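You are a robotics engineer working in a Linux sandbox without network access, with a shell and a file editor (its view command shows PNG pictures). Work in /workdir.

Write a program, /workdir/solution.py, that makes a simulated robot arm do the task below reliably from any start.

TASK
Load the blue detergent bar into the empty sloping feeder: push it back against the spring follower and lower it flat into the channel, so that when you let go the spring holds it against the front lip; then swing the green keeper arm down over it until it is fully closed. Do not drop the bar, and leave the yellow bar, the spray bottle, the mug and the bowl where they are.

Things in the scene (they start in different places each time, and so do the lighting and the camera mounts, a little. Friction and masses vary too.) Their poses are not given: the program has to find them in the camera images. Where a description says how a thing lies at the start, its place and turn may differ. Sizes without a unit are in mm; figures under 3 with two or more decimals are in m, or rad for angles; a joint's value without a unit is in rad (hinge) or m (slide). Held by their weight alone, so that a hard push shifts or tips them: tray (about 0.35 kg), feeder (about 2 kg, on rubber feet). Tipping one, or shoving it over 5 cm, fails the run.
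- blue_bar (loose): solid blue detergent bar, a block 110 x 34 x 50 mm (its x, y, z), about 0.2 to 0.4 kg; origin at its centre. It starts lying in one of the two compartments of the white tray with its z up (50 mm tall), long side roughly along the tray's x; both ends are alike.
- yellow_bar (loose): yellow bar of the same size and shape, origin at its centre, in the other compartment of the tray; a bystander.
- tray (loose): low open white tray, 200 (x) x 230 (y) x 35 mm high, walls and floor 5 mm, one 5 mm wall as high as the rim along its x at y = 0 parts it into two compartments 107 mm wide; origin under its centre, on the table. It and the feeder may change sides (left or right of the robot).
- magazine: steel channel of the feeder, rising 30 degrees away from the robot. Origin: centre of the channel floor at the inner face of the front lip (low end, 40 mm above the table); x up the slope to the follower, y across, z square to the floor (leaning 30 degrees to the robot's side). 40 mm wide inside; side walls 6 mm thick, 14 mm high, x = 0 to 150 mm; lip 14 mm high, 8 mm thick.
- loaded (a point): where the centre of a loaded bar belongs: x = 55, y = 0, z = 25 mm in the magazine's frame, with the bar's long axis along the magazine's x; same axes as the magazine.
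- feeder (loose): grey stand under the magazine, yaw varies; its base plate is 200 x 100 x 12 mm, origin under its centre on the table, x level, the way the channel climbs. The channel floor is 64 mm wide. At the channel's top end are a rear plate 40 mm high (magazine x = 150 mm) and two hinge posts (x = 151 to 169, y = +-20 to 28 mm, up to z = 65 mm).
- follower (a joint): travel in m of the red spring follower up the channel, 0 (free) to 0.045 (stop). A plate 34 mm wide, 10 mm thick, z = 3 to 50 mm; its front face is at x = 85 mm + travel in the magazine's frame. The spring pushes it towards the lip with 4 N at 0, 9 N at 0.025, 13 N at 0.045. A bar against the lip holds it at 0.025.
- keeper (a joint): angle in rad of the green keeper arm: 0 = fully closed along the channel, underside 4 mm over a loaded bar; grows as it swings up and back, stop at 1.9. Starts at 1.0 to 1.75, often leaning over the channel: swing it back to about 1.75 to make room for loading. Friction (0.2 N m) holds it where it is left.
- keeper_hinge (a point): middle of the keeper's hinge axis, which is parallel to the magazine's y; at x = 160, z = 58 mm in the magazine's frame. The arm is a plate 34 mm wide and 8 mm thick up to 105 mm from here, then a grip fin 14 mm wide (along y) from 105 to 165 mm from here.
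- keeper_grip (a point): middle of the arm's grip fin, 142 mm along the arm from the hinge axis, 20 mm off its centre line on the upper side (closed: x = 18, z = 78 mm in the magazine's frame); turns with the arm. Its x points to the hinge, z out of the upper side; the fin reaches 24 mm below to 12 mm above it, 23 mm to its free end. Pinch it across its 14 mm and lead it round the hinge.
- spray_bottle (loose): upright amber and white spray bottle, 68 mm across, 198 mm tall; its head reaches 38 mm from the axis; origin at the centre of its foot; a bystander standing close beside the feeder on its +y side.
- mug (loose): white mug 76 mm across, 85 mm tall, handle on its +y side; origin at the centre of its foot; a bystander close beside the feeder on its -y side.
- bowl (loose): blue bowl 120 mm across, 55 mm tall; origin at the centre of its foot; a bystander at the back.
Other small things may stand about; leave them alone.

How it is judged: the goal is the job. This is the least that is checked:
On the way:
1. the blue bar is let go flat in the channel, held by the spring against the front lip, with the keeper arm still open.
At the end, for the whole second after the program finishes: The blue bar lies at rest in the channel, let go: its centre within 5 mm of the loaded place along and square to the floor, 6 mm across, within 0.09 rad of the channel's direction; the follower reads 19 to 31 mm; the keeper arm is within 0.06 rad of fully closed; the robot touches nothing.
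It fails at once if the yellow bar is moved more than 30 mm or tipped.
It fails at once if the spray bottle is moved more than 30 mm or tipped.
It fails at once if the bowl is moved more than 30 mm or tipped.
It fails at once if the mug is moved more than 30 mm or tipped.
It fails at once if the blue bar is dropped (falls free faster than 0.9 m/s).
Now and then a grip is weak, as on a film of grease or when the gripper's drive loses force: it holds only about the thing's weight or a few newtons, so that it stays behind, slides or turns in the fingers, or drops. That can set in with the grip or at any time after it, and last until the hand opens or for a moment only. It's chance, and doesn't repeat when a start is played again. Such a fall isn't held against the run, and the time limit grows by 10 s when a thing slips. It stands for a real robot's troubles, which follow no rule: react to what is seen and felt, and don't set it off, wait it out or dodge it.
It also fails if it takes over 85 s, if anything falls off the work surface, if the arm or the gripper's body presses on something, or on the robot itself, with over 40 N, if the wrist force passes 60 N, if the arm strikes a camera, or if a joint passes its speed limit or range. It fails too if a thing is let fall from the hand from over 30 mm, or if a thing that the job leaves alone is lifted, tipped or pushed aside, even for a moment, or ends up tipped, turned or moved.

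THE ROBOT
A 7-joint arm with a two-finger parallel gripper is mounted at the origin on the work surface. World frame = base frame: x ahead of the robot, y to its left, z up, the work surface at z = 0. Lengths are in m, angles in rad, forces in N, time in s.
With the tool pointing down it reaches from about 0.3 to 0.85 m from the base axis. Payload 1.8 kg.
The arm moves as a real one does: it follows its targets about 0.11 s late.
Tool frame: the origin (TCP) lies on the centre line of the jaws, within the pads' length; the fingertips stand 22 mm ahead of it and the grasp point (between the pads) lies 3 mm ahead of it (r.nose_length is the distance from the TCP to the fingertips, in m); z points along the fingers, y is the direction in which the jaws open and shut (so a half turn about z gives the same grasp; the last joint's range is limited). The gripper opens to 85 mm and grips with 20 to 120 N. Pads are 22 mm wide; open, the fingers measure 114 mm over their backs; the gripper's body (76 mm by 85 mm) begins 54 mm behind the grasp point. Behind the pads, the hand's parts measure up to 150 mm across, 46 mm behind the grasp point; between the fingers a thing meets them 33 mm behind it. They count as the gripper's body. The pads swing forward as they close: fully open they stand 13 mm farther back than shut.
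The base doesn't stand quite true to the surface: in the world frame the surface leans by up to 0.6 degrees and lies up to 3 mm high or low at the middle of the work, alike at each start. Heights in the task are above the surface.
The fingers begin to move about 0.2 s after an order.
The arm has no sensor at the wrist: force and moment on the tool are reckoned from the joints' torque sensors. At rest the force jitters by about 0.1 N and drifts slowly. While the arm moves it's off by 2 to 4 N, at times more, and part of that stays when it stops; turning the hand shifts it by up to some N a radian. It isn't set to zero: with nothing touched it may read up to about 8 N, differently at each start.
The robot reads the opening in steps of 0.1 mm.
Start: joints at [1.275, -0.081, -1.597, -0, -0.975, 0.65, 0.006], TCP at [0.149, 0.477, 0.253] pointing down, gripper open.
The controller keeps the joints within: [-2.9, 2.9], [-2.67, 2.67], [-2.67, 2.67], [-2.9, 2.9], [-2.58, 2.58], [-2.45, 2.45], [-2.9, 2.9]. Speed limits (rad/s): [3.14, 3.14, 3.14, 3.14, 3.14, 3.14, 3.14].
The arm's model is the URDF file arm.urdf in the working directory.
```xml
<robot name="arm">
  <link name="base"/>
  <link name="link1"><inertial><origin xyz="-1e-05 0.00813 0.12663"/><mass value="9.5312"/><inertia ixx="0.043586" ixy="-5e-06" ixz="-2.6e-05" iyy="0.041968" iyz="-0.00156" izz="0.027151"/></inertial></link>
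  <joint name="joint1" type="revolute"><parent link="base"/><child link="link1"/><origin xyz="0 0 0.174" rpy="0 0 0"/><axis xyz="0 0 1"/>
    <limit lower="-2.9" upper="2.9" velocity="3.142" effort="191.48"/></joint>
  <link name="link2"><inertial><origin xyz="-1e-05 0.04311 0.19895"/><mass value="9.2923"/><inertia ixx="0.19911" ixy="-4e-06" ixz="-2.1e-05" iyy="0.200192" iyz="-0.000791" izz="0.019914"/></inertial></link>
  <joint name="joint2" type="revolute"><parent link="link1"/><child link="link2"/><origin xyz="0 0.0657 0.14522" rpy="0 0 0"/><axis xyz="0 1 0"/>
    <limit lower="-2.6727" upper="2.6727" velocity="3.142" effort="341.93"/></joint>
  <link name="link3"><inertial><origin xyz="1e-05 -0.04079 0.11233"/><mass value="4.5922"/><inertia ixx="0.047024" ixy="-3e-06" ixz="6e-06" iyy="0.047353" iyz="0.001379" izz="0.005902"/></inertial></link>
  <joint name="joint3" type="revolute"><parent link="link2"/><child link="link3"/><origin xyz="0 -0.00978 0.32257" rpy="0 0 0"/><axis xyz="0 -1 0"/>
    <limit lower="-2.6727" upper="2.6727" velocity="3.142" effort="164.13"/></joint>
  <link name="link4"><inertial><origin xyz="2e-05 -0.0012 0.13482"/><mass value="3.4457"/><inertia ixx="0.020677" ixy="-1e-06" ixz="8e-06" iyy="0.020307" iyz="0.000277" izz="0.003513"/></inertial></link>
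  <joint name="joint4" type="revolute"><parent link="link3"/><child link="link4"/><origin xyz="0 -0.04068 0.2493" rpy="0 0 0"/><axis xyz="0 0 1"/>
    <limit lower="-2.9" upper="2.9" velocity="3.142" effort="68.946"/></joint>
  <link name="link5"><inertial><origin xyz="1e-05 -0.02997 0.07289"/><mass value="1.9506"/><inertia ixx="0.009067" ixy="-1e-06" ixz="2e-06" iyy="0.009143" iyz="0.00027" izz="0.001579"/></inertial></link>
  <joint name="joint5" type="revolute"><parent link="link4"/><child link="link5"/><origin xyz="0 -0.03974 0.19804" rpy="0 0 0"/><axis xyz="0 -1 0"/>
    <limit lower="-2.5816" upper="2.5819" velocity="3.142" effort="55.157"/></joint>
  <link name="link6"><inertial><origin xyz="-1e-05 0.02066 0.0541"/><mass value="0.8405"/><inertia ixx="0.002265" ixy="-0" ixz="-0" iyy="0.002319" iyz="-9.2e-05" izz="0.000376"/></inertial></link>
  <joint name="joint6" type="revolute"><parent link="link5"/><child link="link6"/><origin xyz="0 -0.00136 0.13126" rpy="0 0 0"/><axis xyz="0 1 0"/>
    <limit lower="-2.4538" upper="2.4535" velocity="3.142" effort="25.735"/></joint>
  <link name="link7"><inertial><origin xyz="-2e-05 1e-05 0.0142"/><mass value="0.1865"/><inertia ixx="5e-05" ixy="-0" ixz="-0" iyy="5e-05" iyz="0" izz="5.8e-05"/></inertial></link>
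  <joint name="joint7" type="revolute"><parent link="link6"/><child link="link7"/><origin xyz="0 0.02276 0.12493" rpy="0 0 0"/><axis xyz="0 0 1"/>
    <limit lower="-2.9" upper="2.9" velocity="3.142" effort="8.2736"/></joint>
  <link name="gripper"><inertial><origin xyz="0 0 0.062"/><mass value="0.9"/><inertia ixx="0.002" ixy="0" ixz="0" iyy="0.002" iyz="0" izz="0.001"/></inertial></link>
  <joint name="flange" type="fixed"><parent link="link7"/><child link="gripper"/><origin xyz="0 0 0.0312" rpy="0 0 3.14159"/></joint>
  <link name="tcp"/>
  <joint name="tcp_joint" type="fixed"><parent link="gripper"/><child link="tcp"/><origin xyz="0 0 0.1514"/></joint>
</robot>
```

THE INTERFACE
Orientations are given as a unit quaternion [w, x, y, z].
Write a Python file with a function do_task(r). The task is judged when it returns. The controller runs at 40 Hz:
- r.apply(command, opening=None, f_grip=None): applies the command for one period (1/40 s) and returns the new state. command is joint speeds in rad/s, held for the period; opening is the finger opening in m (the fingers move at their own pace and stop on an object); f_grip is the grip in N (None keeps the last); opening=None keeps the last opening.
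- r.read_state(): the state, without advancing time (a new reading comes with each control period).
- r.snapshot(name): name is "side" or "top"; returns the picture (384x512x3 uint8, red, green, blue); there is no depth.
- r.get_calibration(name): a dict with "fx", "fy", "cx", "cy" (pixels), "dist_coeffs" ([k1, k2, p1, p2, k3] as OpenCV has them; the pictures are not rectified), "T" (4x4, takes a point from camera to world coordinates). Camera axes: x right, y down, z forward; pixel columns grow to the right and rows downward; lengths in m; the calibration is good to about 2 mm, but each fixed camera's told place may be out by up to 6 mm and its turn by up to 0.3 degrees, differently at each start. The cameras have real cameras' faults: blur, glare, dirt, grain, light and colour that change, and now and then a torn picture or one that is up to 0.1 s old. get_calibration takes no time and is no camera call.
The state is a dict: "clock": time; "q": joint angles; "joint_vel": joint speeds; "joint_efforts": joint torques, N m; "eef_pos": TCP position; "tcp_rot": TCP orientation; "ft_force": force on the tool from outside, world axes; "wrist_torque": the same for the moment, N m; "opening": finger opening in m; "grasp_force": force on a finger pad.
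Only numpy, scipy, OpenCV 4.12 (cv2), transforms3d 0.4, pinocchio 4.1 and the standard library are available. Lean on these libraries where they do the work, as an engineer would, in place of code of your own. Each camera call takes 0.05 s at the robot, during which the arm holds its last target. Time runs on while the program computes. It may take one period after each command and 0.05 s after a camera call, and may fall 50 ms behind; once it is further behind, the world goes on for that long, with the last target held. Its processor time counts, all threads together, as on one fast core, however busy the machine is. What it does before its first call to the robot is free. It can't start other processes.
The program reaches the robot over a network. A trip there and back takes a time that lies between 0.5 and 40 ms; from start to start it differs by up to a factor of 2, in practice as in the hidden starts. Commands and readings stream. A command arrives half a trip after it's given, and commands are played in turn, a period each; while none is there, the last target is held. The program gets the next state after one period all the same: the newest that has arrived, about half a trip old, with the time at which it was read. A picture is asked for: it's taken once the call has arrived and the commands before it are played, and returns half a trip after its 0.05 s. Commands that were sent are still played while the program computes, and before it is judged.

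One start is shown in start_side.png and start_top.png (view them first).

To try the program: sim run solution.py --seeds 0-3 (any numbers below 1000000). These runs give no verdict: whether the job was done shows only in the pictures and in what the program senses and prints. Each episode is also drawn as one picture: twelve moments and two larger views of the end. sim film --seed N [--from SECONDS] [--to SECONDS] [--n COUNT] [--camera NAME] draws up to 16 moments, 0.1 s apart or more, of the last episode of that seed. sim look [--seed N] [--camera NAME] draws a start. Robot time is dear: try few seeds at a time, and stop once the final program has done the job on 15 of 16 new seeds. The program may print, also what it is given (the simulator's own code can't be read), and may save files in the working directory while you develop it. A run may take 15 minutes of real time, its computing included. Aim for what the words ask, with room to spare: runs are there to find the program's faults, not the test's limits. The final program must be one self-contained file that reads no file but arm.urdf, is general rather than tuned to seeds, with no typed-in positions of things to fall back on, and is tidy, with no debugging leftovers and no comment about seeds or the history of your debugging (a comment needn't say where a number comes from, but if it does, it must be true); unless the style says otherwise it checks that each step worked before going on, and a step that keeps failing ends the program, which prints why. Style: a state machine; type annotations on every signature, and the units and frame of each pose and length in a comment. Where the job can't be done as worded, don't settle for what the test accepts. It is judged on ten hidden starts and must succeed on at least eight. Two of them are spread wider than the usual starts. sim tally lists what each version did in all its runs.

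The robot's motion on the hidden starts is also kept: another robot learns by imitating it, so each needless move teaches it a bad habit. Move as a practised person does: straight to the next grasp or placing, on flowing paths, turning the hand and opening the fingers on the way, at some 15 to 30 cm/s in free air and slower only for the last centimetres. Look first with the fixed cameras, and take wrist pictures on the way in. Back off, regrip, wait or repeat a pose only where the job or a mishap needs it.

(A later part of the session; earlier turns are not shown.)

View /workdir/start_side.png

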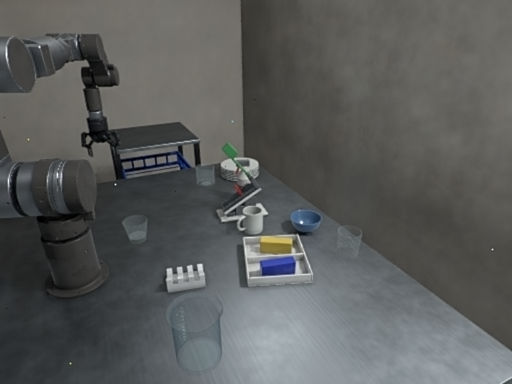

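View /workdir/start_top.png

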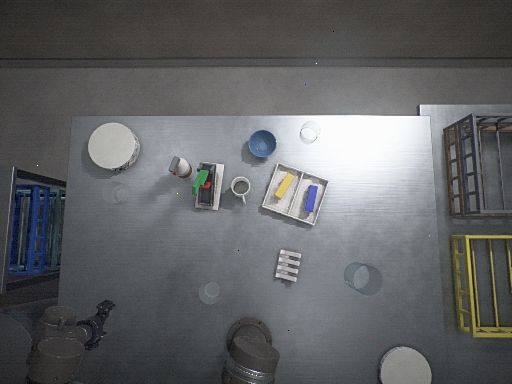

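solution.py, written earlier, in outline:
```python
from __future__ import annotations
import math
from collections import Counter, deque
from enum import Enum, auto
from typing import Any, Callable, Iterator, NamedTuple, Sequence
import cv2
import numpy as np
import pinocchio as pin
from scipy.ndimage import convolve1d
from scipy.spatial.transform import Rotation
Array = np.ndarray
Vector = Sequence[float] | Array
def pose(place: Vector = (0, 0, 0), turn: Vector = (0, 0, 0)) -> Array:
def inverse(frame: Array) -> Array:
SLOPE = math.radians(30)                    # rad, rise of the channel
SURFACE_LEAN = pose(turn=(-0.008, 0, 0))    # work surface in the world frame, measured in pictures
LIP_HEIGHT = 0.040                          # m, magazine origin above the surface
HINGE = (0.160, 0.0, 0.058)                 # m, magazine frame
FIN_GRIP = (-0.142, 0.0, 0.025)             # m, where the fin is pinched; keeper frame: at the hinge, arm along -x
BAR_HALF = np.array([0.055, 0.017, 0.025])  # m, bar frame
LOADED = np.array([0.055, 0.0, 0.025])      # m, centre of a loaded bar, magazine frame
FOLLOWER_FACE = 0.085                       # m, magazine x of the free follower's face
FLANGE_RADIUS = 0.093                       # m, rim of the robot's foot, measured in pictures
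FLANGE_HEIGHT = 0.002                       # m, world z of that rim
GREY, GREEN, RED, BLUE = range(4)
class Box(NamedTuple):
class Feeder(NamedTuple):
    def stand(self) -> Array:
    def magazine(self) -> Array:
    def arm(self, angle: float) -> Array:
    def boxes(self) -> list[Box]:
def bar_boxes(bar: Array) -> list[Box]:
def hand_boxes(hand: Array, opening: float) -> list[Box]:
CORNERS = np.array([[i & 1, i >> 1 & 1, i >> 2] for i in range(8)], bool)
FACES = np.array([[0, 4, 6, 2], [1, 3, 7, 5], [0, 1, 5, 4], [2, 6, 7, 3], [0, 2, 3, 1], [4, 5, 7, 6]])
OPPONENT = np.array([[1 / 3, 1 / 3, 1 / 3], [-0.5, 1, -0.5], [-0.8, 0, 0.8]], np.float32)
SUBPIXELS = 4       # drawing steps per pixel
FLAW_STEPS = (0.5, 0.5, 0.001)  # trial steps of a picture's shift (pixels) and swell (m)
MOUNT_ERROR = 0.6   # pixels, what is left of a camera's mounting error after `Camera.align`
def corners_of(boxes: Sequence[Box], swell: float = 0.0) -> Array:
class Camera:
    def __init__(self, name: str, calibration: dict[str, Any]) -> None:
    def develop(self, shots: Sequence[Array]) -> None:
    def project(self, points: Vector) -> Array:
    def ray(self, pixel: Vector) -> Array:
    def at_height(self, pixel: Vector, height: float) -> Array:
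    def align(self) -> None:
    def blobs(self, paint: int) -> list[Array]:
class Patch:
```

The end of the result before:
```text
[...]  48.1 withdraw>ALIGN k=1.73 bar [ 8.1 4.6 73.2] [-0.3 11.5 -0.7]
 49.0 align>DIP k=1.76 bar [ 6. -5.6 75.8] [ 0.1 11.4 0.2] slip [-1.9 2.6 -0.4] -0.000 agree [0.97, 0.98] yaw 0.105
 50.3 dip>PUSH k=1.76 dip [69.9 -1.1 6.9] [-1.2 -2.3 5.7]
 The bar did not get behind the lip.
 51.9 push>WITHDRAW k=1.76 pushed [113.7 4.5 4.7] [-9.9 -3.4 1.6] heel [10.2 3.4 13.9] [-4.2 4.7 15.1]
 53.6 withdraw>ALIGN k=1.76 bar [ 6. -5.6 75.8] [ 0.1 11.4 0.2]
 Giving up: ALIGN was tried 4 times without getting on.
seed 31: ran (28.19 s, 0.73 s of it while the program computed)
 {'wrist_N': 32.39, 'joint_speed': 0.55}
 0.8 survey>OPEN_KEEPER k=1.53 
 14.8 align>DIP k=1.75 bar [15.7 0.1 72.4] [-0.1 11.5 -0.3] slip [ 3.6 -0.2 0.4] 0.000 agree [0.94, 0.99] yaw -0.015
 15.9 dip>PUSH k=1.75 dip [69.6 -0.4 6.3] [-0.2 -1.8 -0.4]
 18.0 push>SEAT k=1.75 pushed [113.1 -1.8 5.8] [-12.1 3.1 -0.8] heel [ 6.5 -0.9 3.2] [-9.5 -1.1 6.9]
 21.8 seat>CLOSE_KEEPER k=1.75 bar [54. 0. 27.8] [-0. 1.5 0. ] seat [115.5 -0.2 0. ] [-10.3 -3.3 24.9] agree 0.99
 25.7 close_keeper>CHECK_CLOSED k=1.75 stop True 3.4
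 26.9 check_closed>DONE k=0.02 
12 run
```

```bash
cd /workdir; python -c "
import pickle
from solution import *
np.set_printoptions(suppress=True,precision=1,linewidth=200)
for s in (12,13,23,24,25,26,28,30):
    L=pickle.load(open(f'log/s{s:03d}.pkl','rb')); f0=None; o=[]
    for a,m in zip(L['M'],L['M'][1:]):
        if m[1]=='/' and a[1] in('survey','align','seat','check_closed'):
            f=Feeder(*m[2]); f0=f0 or f; o.append(a[1][:2]+str(np.r_[(inverse(f0.stand())@f.stand())[:2,3]*1000,(f.yaw-f0.yaw)*100]))
    print(s,*o)
"; sim film --seed 30 --from 17.7 --to 20 --n 12 --camera side; python plot.py 30 16.5 27 rel
```

View /tmp/p.png

```text
12 su[0. 0. 0.] al[-0.4  0.2  0.3] se[0.7 0.5 0.3] ch[ 0.4 -0.4  0.3]
13 su[ 0. -0.  0.] al[ 0.2  0.7 -1.6] se[10.8  1.2 -1.7] al[12.4  1.5 -3.3] se[22.8  3.  -3.4] al[24.2  3.1 -5.5] al[30.5  2.1 -4.7] se[38.6  1.9 -4.7] ch[39.9  1.5 -4.7]
23 su[0. 0. 0.] al[ 0.1 -0.7  1.1] se[ 1.1 -1.3  1.4] ch[ 1.1 -1.1  1.2]
24 su[0. 0. 0.] al[-0.   0.1 -0.1] se[-0.2  0.6 -0.1] ch[ 0.9  1.3 -0. ]
25 su[ 0. -0.  0.] al[ 0.  -0.3  0. ] al[ 6.6 -1.7  1.2] se[11.2 -2.9  1.6] ch[11.4 -3.1  1.4]
26 su[0. 0. 0.] al[ 0.3 -0.4  0.9] se[ 5.  -1.7  1.5] ch[ 7.3 -2.2  1.5]
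28 su[-0.  0.  0.] al[-0.2 -0.  -0.3] se[-0.1 -0.7 -0.3] ch[-0.5 -0.8 -0.4]
30 su[0. 0. 0.] al[-0.2 -1.   0.6] al[ 2.8 -3.3  2.4] se[ 8.8 -4.9  2.7] al[11.  -4.7  4. ] al[17.5 -3.   3.8]
picture: /workdir/pics/part_0_30.png
```

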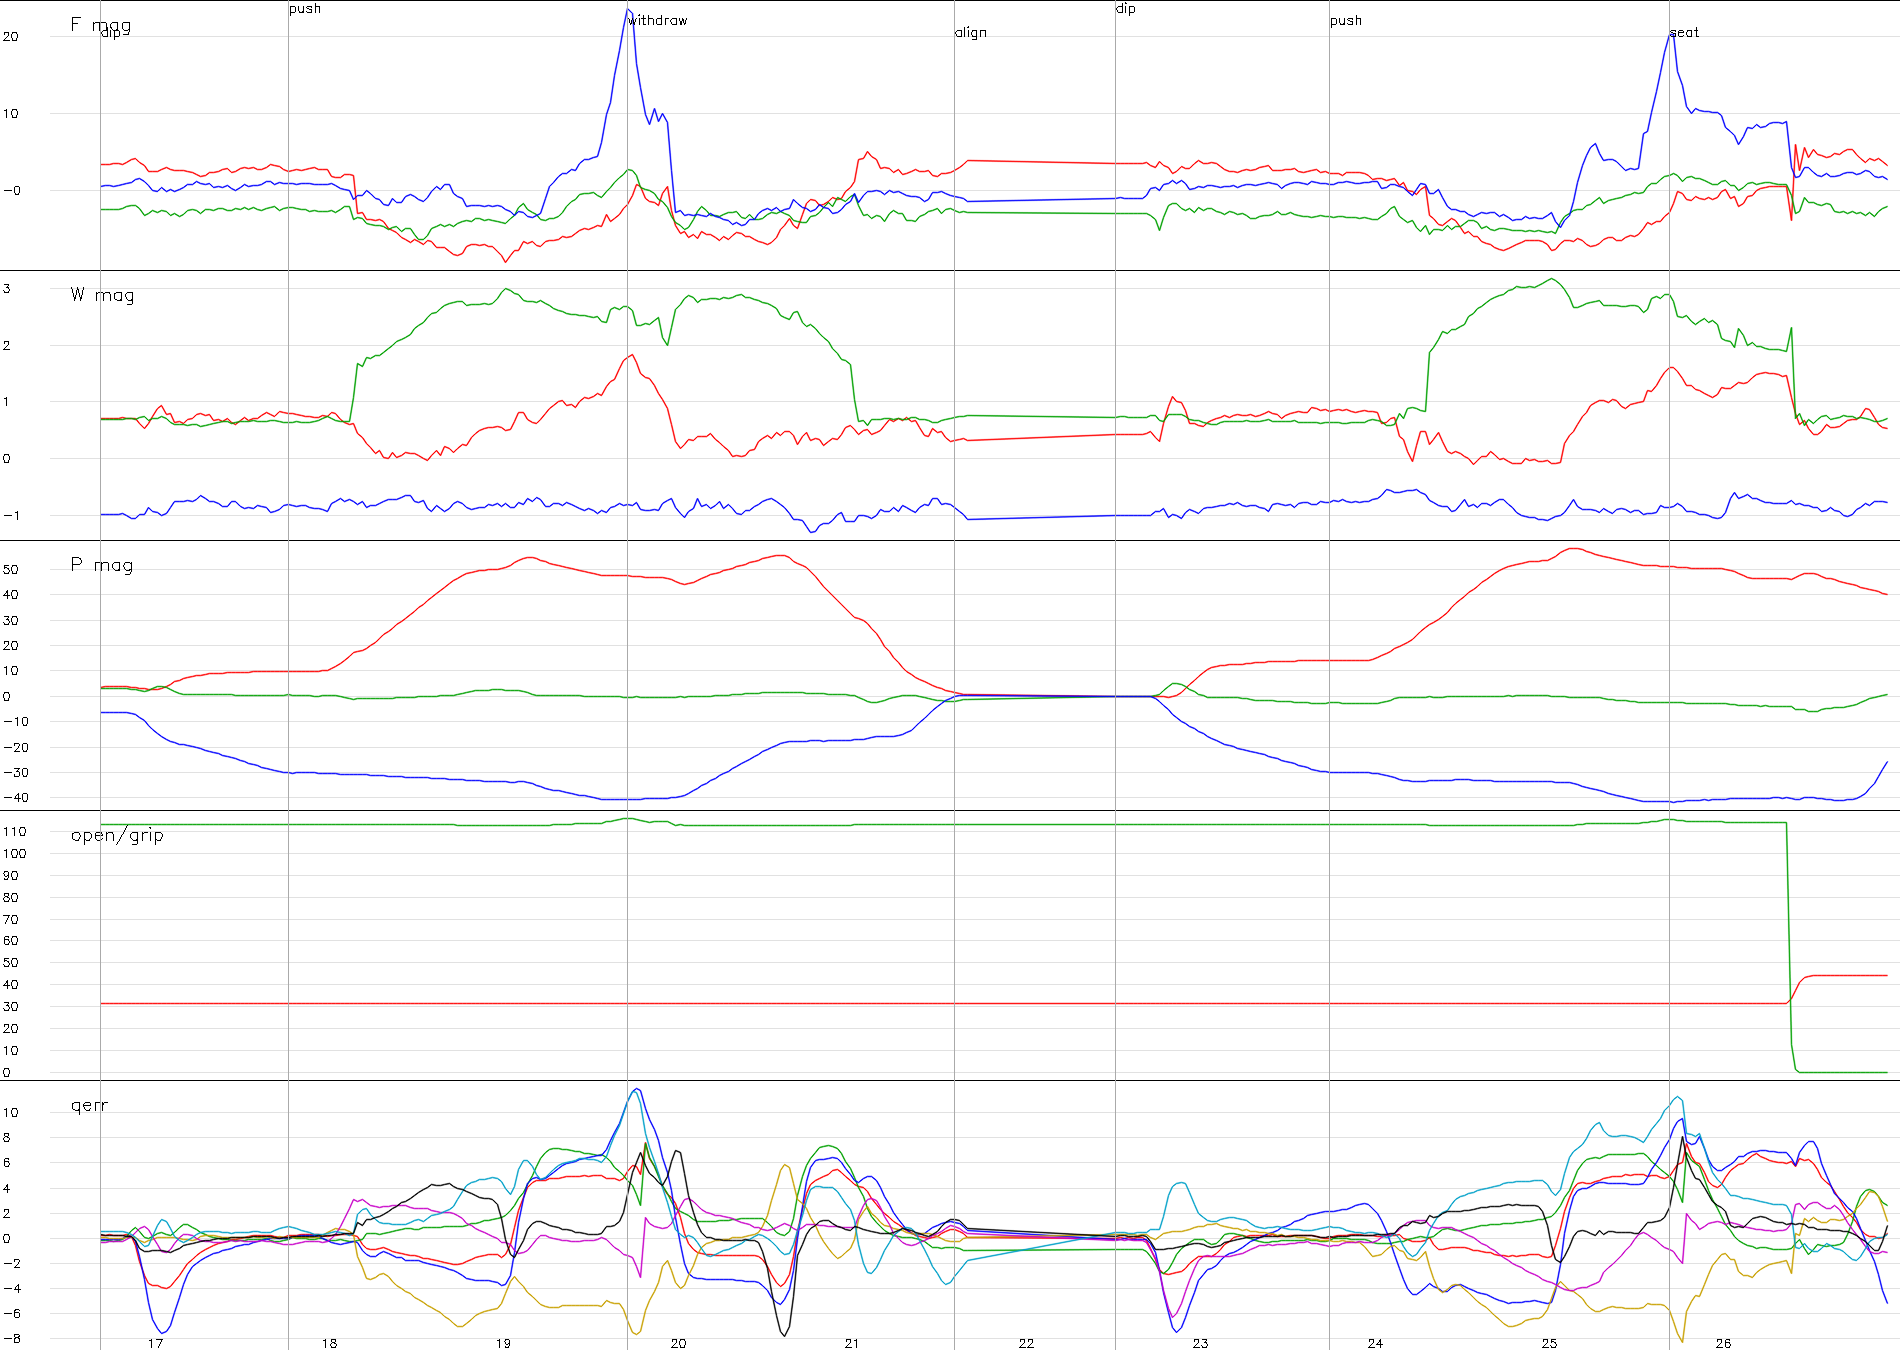

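```bash
cd /workdir; cat > mv.py <<'E'
import pickle,sys
from solution import *
np.set_printoptions(suppress=True,precision=1,linewidth=200)
for s in map(int,sys.argv[1:]):
    L=pickle.load(open(f'log/s{s:03d}.pkl','rb')); f0=None; o=[]
    for a,m in zip(L['M'],L['M'][1:]):
        if m[1]=='/' and a[1] in('survey','align','seat','release','check_closed'):
            f=Feeder(*m[2]); f0=f0 or f; o.append(a[1][:2]+str(np.r_[(inverse(f0.stand())@f.stand())[:2,3]*1000,(f.yaw-f0.yaw)*100]))
    print(s,*o)
E
python mv.py 3 4 6 7 8 9 10 14 15 16 17 18 20 21 22; echo; python mv.py 19 27 29 31; sim film --seed 13 --from 12.0 --to 14.2 --n 4 --camera side; python plot.py 13 11.5 15.5 rel
```

View /tmp/p.png

View /workdir/pics/part_0_30.png

```text
3 su[0. 0. 0.] al[ 0.4  0.2 -0.2] re[ 1.2  0.4 -0.1] ch[ 2.2  0.2 -0.1]
4 su[0. 0. 0.] al[-0.2 -1.2  1.9] re[ 2.5 -0.6  1.9] ch[ 3.5 -1.2  1.8]
6 su[-0.  0.  0.] al[ 0.6 -0.8  1.4] re[ 3.1 -0.4  1.5] ch[ 3.1 -0.7  1.3]
7 su[0. 0. 0.] al[-0.5  1.3 -1. ] re[ 0.6  1.4 -1. ] ch[ 1.   1.2 -1.1]
8 su[0. 0. 0.] al[ 0.1  0.5 -0.7] re[ 1.3  0.4 -0.6] ch[ 0.9  1.  -0.8]
9 su[0. 0. 0.] al[-0.1  0.7 -0.8] re[ 1.8  0.4 -0.8] ch[ 3.8  0.4 -0.8] ch[ 4.2  0.7 -0.8] ch[ 4.4  0.9 -0.9]
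10 su[-0.  0.  0.] al[-0.3  0.1 -0.5] re[ 2.   1.1 -0.4] ch[ 2.1  1.3 -0.3]
14 su[0. 0. 0.] al[-0.4 -0.3  0.8] se[-0.7 -0.3  1. ] ch[-1.1 -0.5  0.8]
15 su[ 0. -0.  0.] al[ 0.2 -0.3  0.3] se[ 3.6 -0.4  0.5] ch[ 3.8 -0.5  0.4]
16 su[0. 0. 0.] al[-0.   0.1  0.6] se[8.6 0.3 0.6] ch[ 9.7 -0.4  0.9]
17 su[-0.  0.  0.] al[ 0.   0.8 -0.1] se[2.  0.  0.1] ch[ 4.2 -0.5  0.2]
18 su[-0.  0.  0.] al[-0.2 -0.1  0.1] se[2.1 0.5 0. ] ch[ 2.6 -0.8 -0.2]
20 su[-0.  0.  0.] al[ 0.  -0.5  0.8] se[ 6.7 -0.4  0.9] ch[ 9.8 -0.8  1.2]
21 su[-0. -0.  0.] al[-0.2 -0.4  0.7] se[-0.5 -2.   0.9] ch[-0.6 -1.8  0.8]
22 su[0. 0. 0.] al[-0.3 -1.   1.1] se[ 0.  -0.8  1.1] ch[ 0.2 -1.3  0.9]

19 su[ 0. -0.  0.] al[-0.7  0.8 -0.5] se[ 0.2  1.8 -1. ] ch[-0.1  0.8 -1.1]
27 su[0. 0. 0.] al[ 0.   0.  -0.1] se[ 1.5  0.3 -0.1] ch[ 2.5  0.1 -0.4]
29 su[0. 0. 0.] al[ 0.2  0.9 -1.2] se[ 2.7  1.4 -1. ] ch[ 2.3  2.6 -1.4]
31 su[ 0. -0.  0.] al[-0.1 -0.3  0.5] se[ 1.4 -0.9  0.4] ch[ 2.4 -2.   0.4]
picture: /workdir/pics/part_1_13.png
```

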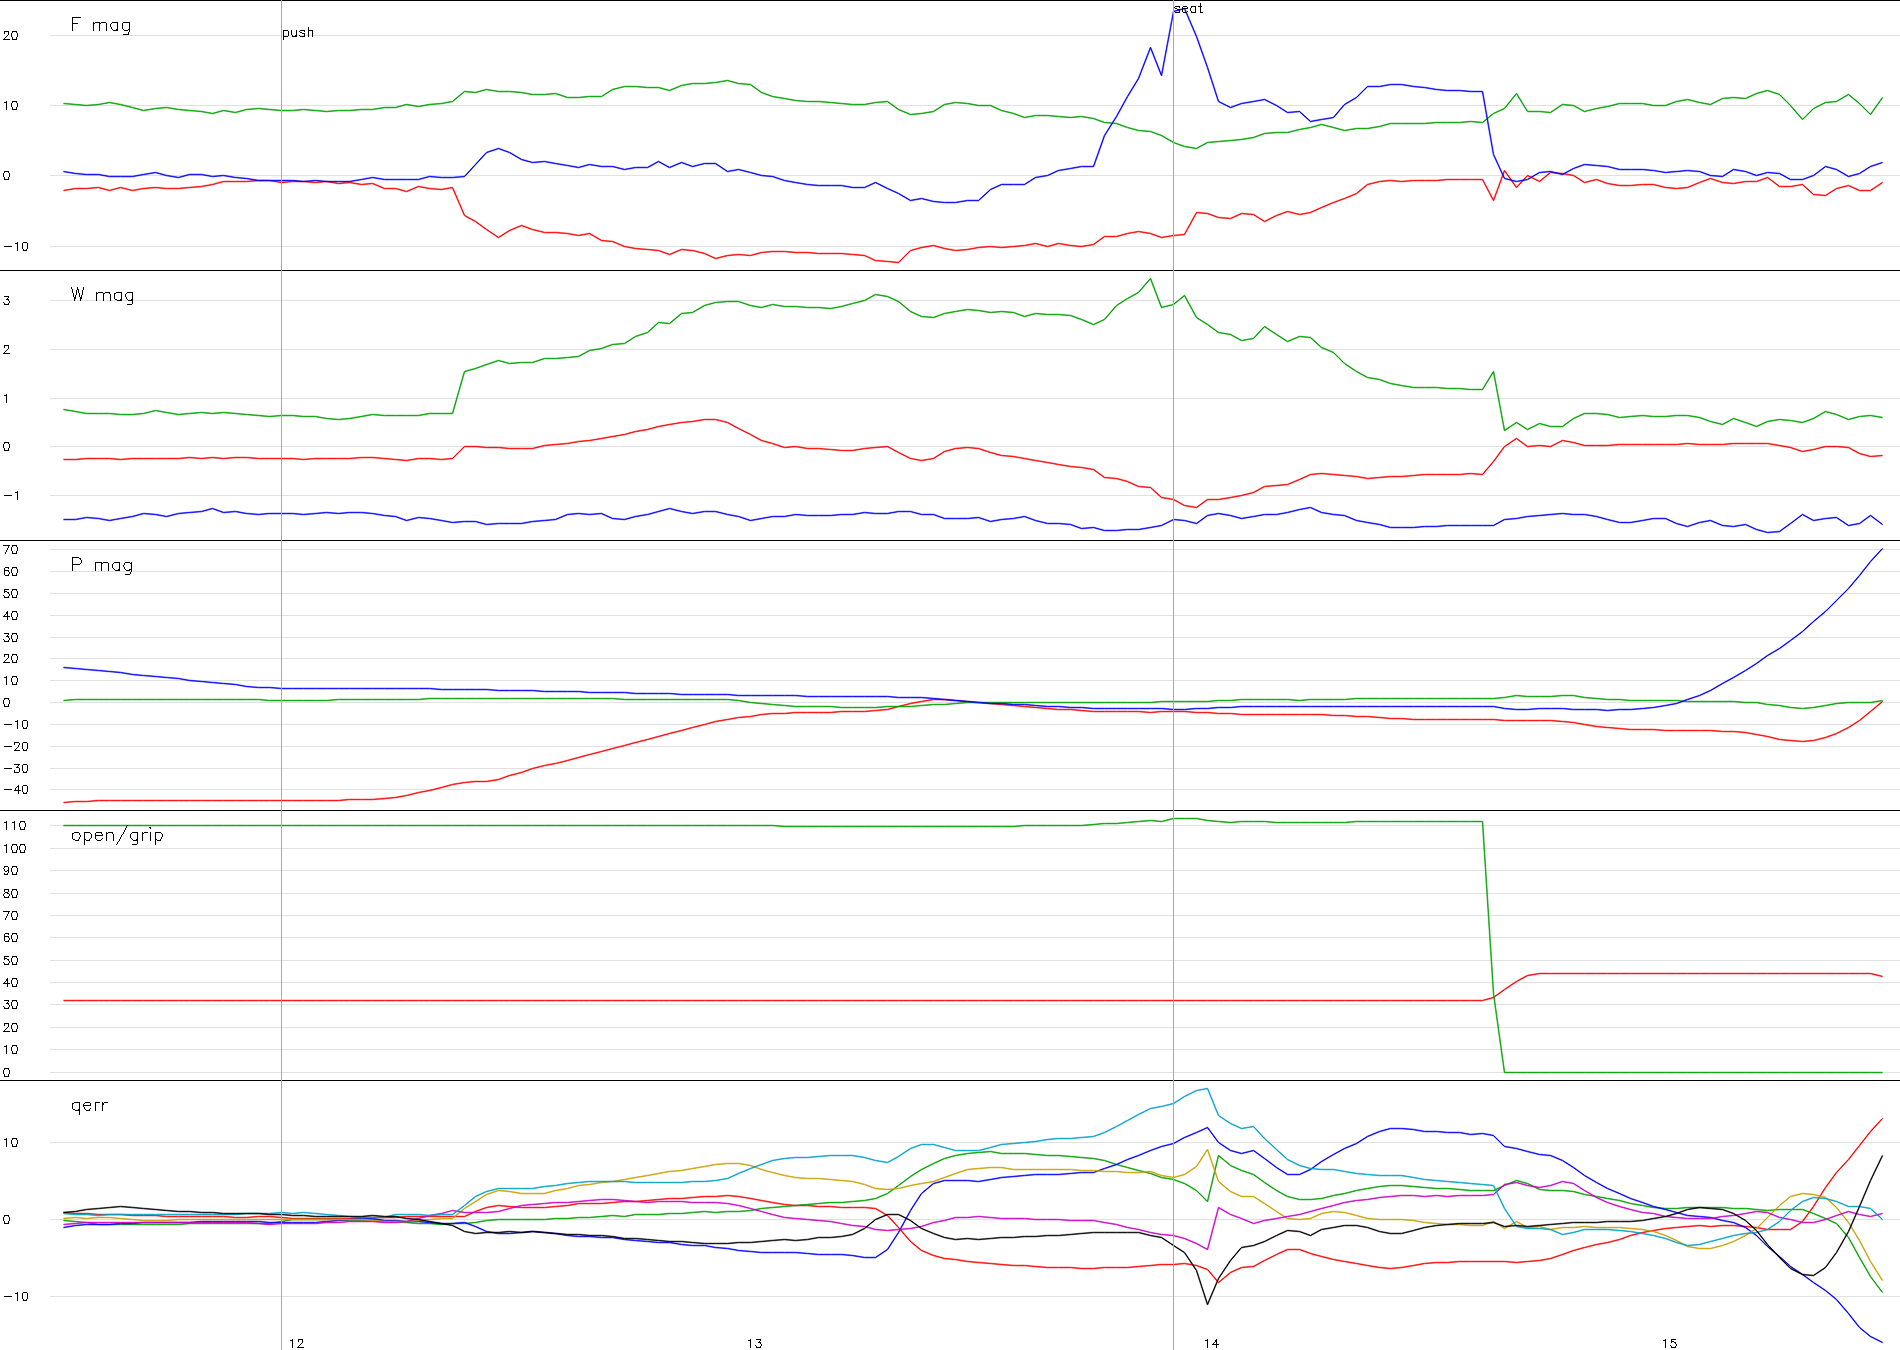

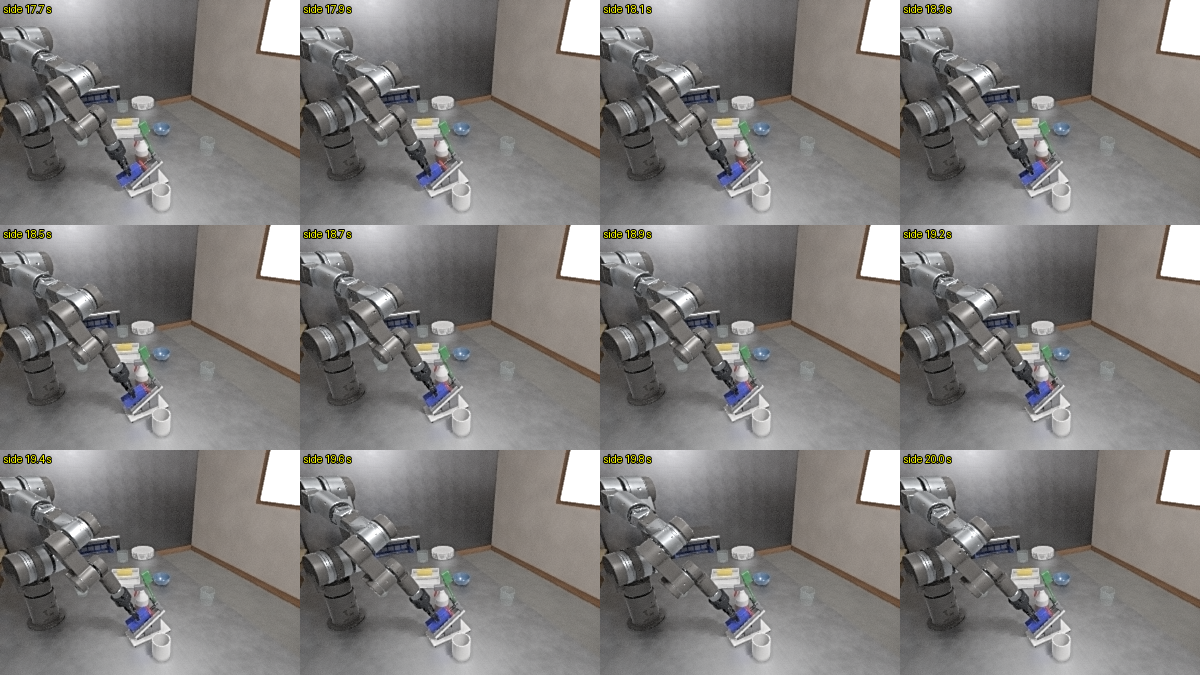

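```bash
cd /workdir; cat > t12.py <<'E'
import pickle,sys
from solution import *
np.set_printoptions(suppress=True,precision=2,linewidth=200)
class R:
    def read_state(s): return dict(q=START_JOINTS,ft_force=np.zeros(3))
A=Arm(R()); gid=A.model.getFrameId('gripper'); X=[];Y=[];Z=[]
for s in [3,4,6,7,8,9,10,14,15,16,17,18,20,21,22,12,13,23,19,25,26,27,28,29,31]:
    L=pickle.load(open(f'log/s{s:03d}.pkl','rb')); S=L['S']; q=np.array([x['q'] for x in S]); qc=np.cumsum([c[0] for c in L['C']],0)*.025+START_JOINTS; n=np.arange(len(q))
    i=[k for k,m in enumerate(L['M']) if m[1] in('insert','push')][0]; a,b=L['M'][i][0],L['M'][i+1][0]; M=Feeder(*L['M'][i+1][2][:5]).magazine()
    k=slice(20,a); lag=min(np.arange(4,8,.1),key=lambda l:((q[:,0]-np.interp(n-l,n,qc[:,0]))[k]**2).sum())
    ql=np.transpose([np.interp(n-lag,n,c) for c in qc.T]); E=q-ql
    W=np.array([np.r_[x['ft_force'],x['wrist_torque']] for x in S]); W=W-W[a:a+6].mean(0)
    T=[];T2=[];D=[];Js=[]
    for t in range(a+25,b-8):
        J=pin.computeFrameJacobian(A.model,A.data,q[t],gid,pin.LOCAL_WORLD_ALIGNED); T.append(J.T@W[t]); D.append(E[t])
        Jt=pin.computeFrameJacobian(A.model,A.data,q[t],A.tcp,pin.LOCAL_WORLD_ALIGNED); Js.append(Jt)
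    T=np.array(T);D=np.array(D); X.append(T);Y.append(D); Z.append((s,M,np.array(Js),W[a+25:b-8,:3]))
    print(s,round(lag,1),'tau',T.mean(0),'err',D.mean(0)*1000)
x=np.vstack(X);y=np.vstack(Y); c=(x*y).sum(0)/(x*x).sum(0); print('k',1/c,'res',(y-x*c).std(0)*1000,'raw',np.sqrt((y**2).mean(0))*1000)
for (s,M,Js,F),T,D in zip(Z,X,Y):
    u=M[:3,1]; ym=np.einsum('i,tij,tj->t',u,Js[:,:3],D); yp=np.einsum('i,tij,tj->t',u,Js[:,:3],T*c); C=M[:3,:3].T@Js[-1,:3]@np.diag(c)@Js[-1,:3].T@M[:3,:3]*1000
    print(s,'y defl',round(ym[-15:].mean()*1000,1),'pred',round(yp[-15:].mean()*1000,1),'C_y',C[1],'Cx',C[0,[0,2]],C[2,2].round(2),'F',(F[-15:]@M[:3,:3]).mean(0))
E
python t12.py
```

```text
3 5.0 tau [ 1.73  1.96 -4.67  2.49 -2.85  2.04  0.09] err [ 1.24  0.73 -2.48  1.96 -2.66  6.7  -0.14]
4 5.0 tau [-1.86  2.42 -5.1  -1.52 -3.29  2.38  0.22] err [-0.89  1.33 -3.37 -0.67 -4.52  8.01  1.53]
6 5.1 tau [-2.33  3.26 -6.57 -1.62 -4.4   3.16  0.48] err [-3.74  1.52 -4.02  0.03 -7.09  9.05  1.73]
7 5.0 tau [ 3.4   1.39 -2.55  3.98 -0.61  0.47 -0.13] err [ 1.39  0.04  0.68  3.23  0.44  2.29 -1.41]
8 5.0 tau [-2.85  1.91 -4.28 -3.97 -2.46  1.83 -0.07] err [-0.74  0.42 -1.38 -4.91 -3.63  5.8   0.57]
9 5.4 tau [ 1.01  2.35 -5.07  2.01 -3.42  2.37  0.01] err [ 0.24  1.31 -2.54  1.25 -6.04  7.33  1.35]
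10 5.4 tau [-1.76  4.18 -6.53 -2.33 -2.88  2.13  0.18] err [-0.86  1.12 -2.75 -2.58 -3.89  5.69  0.7 ]
14 5.0 tau [-0.92  2.86 -6.04  0.1  -4.98  3.48  0.05] err [-0.    2.39 -5.57  0.44 -9.19 13.66  2.17]
15 5.0 tau [-0.61  2.86 -6.13 -1.35 -4.32  3.05 -0.09] err [ 0.07  2.36 -3.97 -1.3  -8.   11.82  0.69]
16 5.7 tau [ 2.41  4.12 -6.99  3.55 -3.22  2.41  0.35] err [ 0.86  1.94 -3.87  4.45 -4.07  8.12  0.52]
17 5.3 tau [-1.35  2.42 -5.65 -1.79 -4.02  3.03 -0.24] err [ 0.15  2.98 -3.91 -2.69 -8.51 11.24 -1.12]
18 5.0 tau [ 5.17  2.04 -3.48  3.73 -0.96  0.88  0.07] err [ 2.53  0.64 -2.64  3.79 -2.1   4.03  1.07]
20 5.5 tau [ 1.1   3.15 -5.95  3.33 -3.3   2.36  0.29] err [-0.27  2.6  -3.22  5.48 -5.84  9.15  0.9 ]
21 5.3 tau [-1.68  2.51 -5.82 -1.66 -3.61  2.44 -0.11] err [-0.37  1.8  -3.49 -0.31 -6.93  9.34  0.97]
22 5.7 tau [ 0.17  2.43 -5.62  1.73 -3.96  2.85  0.39] err [ 0.6   1.84 -3.65  3.79 -6.85  8.09  0.69]
12 5.8 tau [ 2.49  4.28 -5.79  4.4  -1.71  1.21  0.1 ] err [-1.4   0.55  0.13  3.05 -1.82  4.28  1.18]
13 5.5 tau [ 3.34  3.85 -5.42  3.72 -2.2   1.62 -0.01] err [ 0.07  3.5  -1.13  4.22  0.61  6.39 -0.85]
23 5.1 tau [-3.82  3.65 -6.25 -3.12 -3.5   2.54  0.03] err [ 0.13  3.88 -0.57 -4.11 -1.71  9.35  2.76]
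19 5.0 tau [ 5.34  2.83 -3.3   4.39 -0.26  0.2  -0.16] err [-0.21  0.66  1.6   4.66  1.69  0.75 -2.03]
25 5.0 tau [-2.93  4.25 -6.08 -3.64 -2.18  1.57  0.14] err [ 0.68  3.52 -0.8  -7.23 -0.45  6.4   1.8 ]
26 5.6 tau [-3.34  4.93 -6.63 -2.98 -3.1   2.29  0.13] err [ 0.58  4.3  -1.38 -4.79 -4.8   9.62  2.41]
27 5.5 tau [ 3.54  3.05 -4.57  4.3  -1.51  1.08  0.  ] err [ 0.09  3.24  0.79  5.36  0.83  3.45 -0.81]
28 5.3 tau [ 3.2   3.44 -6.05  2.73 -3.79  2.78 -0.24] err [ 0.17  3.88 -0.66  7.14 -6.38 10.96 -3.27]
29 5.4 tau [-1.65  5.58 -8.22 -2.06 -4.24  3.04 -0.04] err [ 0.99  4.41 -2.34 -5.07 -3.94 11.61  1.15]
31 5.3 tau [ 4.76  3.59 -5.64  3.8  -2.57  1.9  -0.12] err [ 0.27  3.91 -0.02  7.22  0.61  6.83 -1.66]
k [4122.88 1508.22 2383.29  779.35  662.89  275.71  233.81] res [1.92 1.93 2.87 2.48 2.21 1.84 1.59] raw [2.04 2.99 3.77 4.57 5.52 8.93 1.87]
3 y defl -3.4 pred -3.8 C_y [0.34 0.58 0.09] Cx [0.61 0.19] 0.15 F [-9.84 -1.81  6.32]
4 y defl 3.9 pred 3.2 C_y [-0.29  0.36 -0.06] Cx [0.86 0.21] 0.15 F [-10.02   0.97   4.99]
6 y defl 1.7 pred 2.8 C_y [-0.22  0.27 -0.04] Cx [0.92 0.19] 0.13 F [-12.     0.78   6.1 ]
7 y defl 2.2 pred -0.7 C_y [0.16 0.77 0.13] Cx [0.35 0.12] 0.13 F [-10.83   0.65   5.31]
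8 y defl 0.6 pred 2.6 C_y [-0.25  0.72 -0.13] Cx [0.43 0.14] 0.14 F [-11.78   0.64   8.13]
9 y defl -3.8 pred -3.6 C_y [0.31 0.41 0.04] Cx [0.76 0.16] 0.11 F [-10.05  -1.51   5.49]
10 y defl 2.1 pred 3.9 C_y [-0.34  0.55 -0.1 ] Cx [0.64 0.21] 0.15 F [-10.1    0.88   5.07]
14 y defl -1.6 pred -1.9 C_y [0.13 0.24 0.01] Cx [0.92 0.16] 0.1 F [-11.59  -2.1    6.21]
15 y defl 3.4 pred 3.1 C_y [-0.26  0.32 -0.05] Cx [0.87 0.18] 0.13 F [-10.73   1.48   5.66]
16 y defl -4.5 pred -4.9 C_y [0.33 0.61 0.12] Cx [0.57 0.21] 0.18 F [-12.05  -1.55   4.2 ]
17 y defl 4.5 pred 3.5 C_y [-0.32  0.41 -0.08] Cx [0.81 0.23] 0.18 F [-10.3    0.72   6.15]
18 y defl -1.9 pred -1.4 C_y [0.19 0.75 0.18] Cx [0.42 0.19] 0.24 F [-11.2   -0.09   5.36]
20 y defl -4.3 pred -4.2 C_y [0.31 0.59 0.08] Cx [0.56 0.15] 0.12 F [-11.56  -1.15   4.22]
21 y defl 2.9 pred 2.4 C_y [-0.27  0.33 -0.06] Cx [0.88 0.21] 0.15 F [-10.88  -0.68   5.3 ]
22 y defl -3.9 pred -4.5 C_y [0.33 0.44 0.07] Cx [0.77 0.21] 0.16 F [-9.83 -3.14  5.28]
12 y defl -1.5 pred -4.2 C_y [0.08 0.79 0.16] Cx [0.32 0.1 ] 0.16 F [-10.66  -3.65   2.73]
13 y defl -3.1 pred -3.6 C_y [0.3  0.65 0.1 ] Cx [0.54 0.17] 0.16 F [-9.21 -0.21 -1.21]
23 y defl 1.7 pred 1.5 C_y [-0.3   0.39 -0.06] Cx [0.81 0.17] 0.14 F [-10.27  -4.31   5.3 ]
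19 y defl 1.8 pred -1.3 C_y [0.13 0.77 0.18] Cx [0.36 0.14] 0.21 F [-10.53  -0.94   6.25]
25 y defl 3.2 pred 4.5 C_y [-0.28  0.67 -0.11] Cx [0.48 0.12] 0.13 F [-10.45   1.55  -3.19]
26 y defl 5.9 pred 4.3 C_y [-0.33  0.56 -0.11] Cx [0.66 0.21] 0.19 F [-9.22  0.03 -2.92]
27 y defl 0.3 pred -1.9 C_y [0.24 0.72 0.1 ] Cx [0.43 0.13] 0.13 F [-9.59  0.11  5.98]
28 y defl -1.3 pred -1.1 C_y [0.21 0.29 0.02] Cx [0.91 0.16] 0.12 F [-10.1    3.49   5.8 ]
29 y defl 5.9 pred 4.7 C_y [-0.32  0.43 -0.07] Cx [0.78 0.19] 0.15 F [-9.41  3.4   2.45]
31 y defl -1.5 pred -2.8 C_y [0.34 0.56 0.09] Cx [0.65 0.2 ] 0.17 F [-10.55   1.04   6.11]
```

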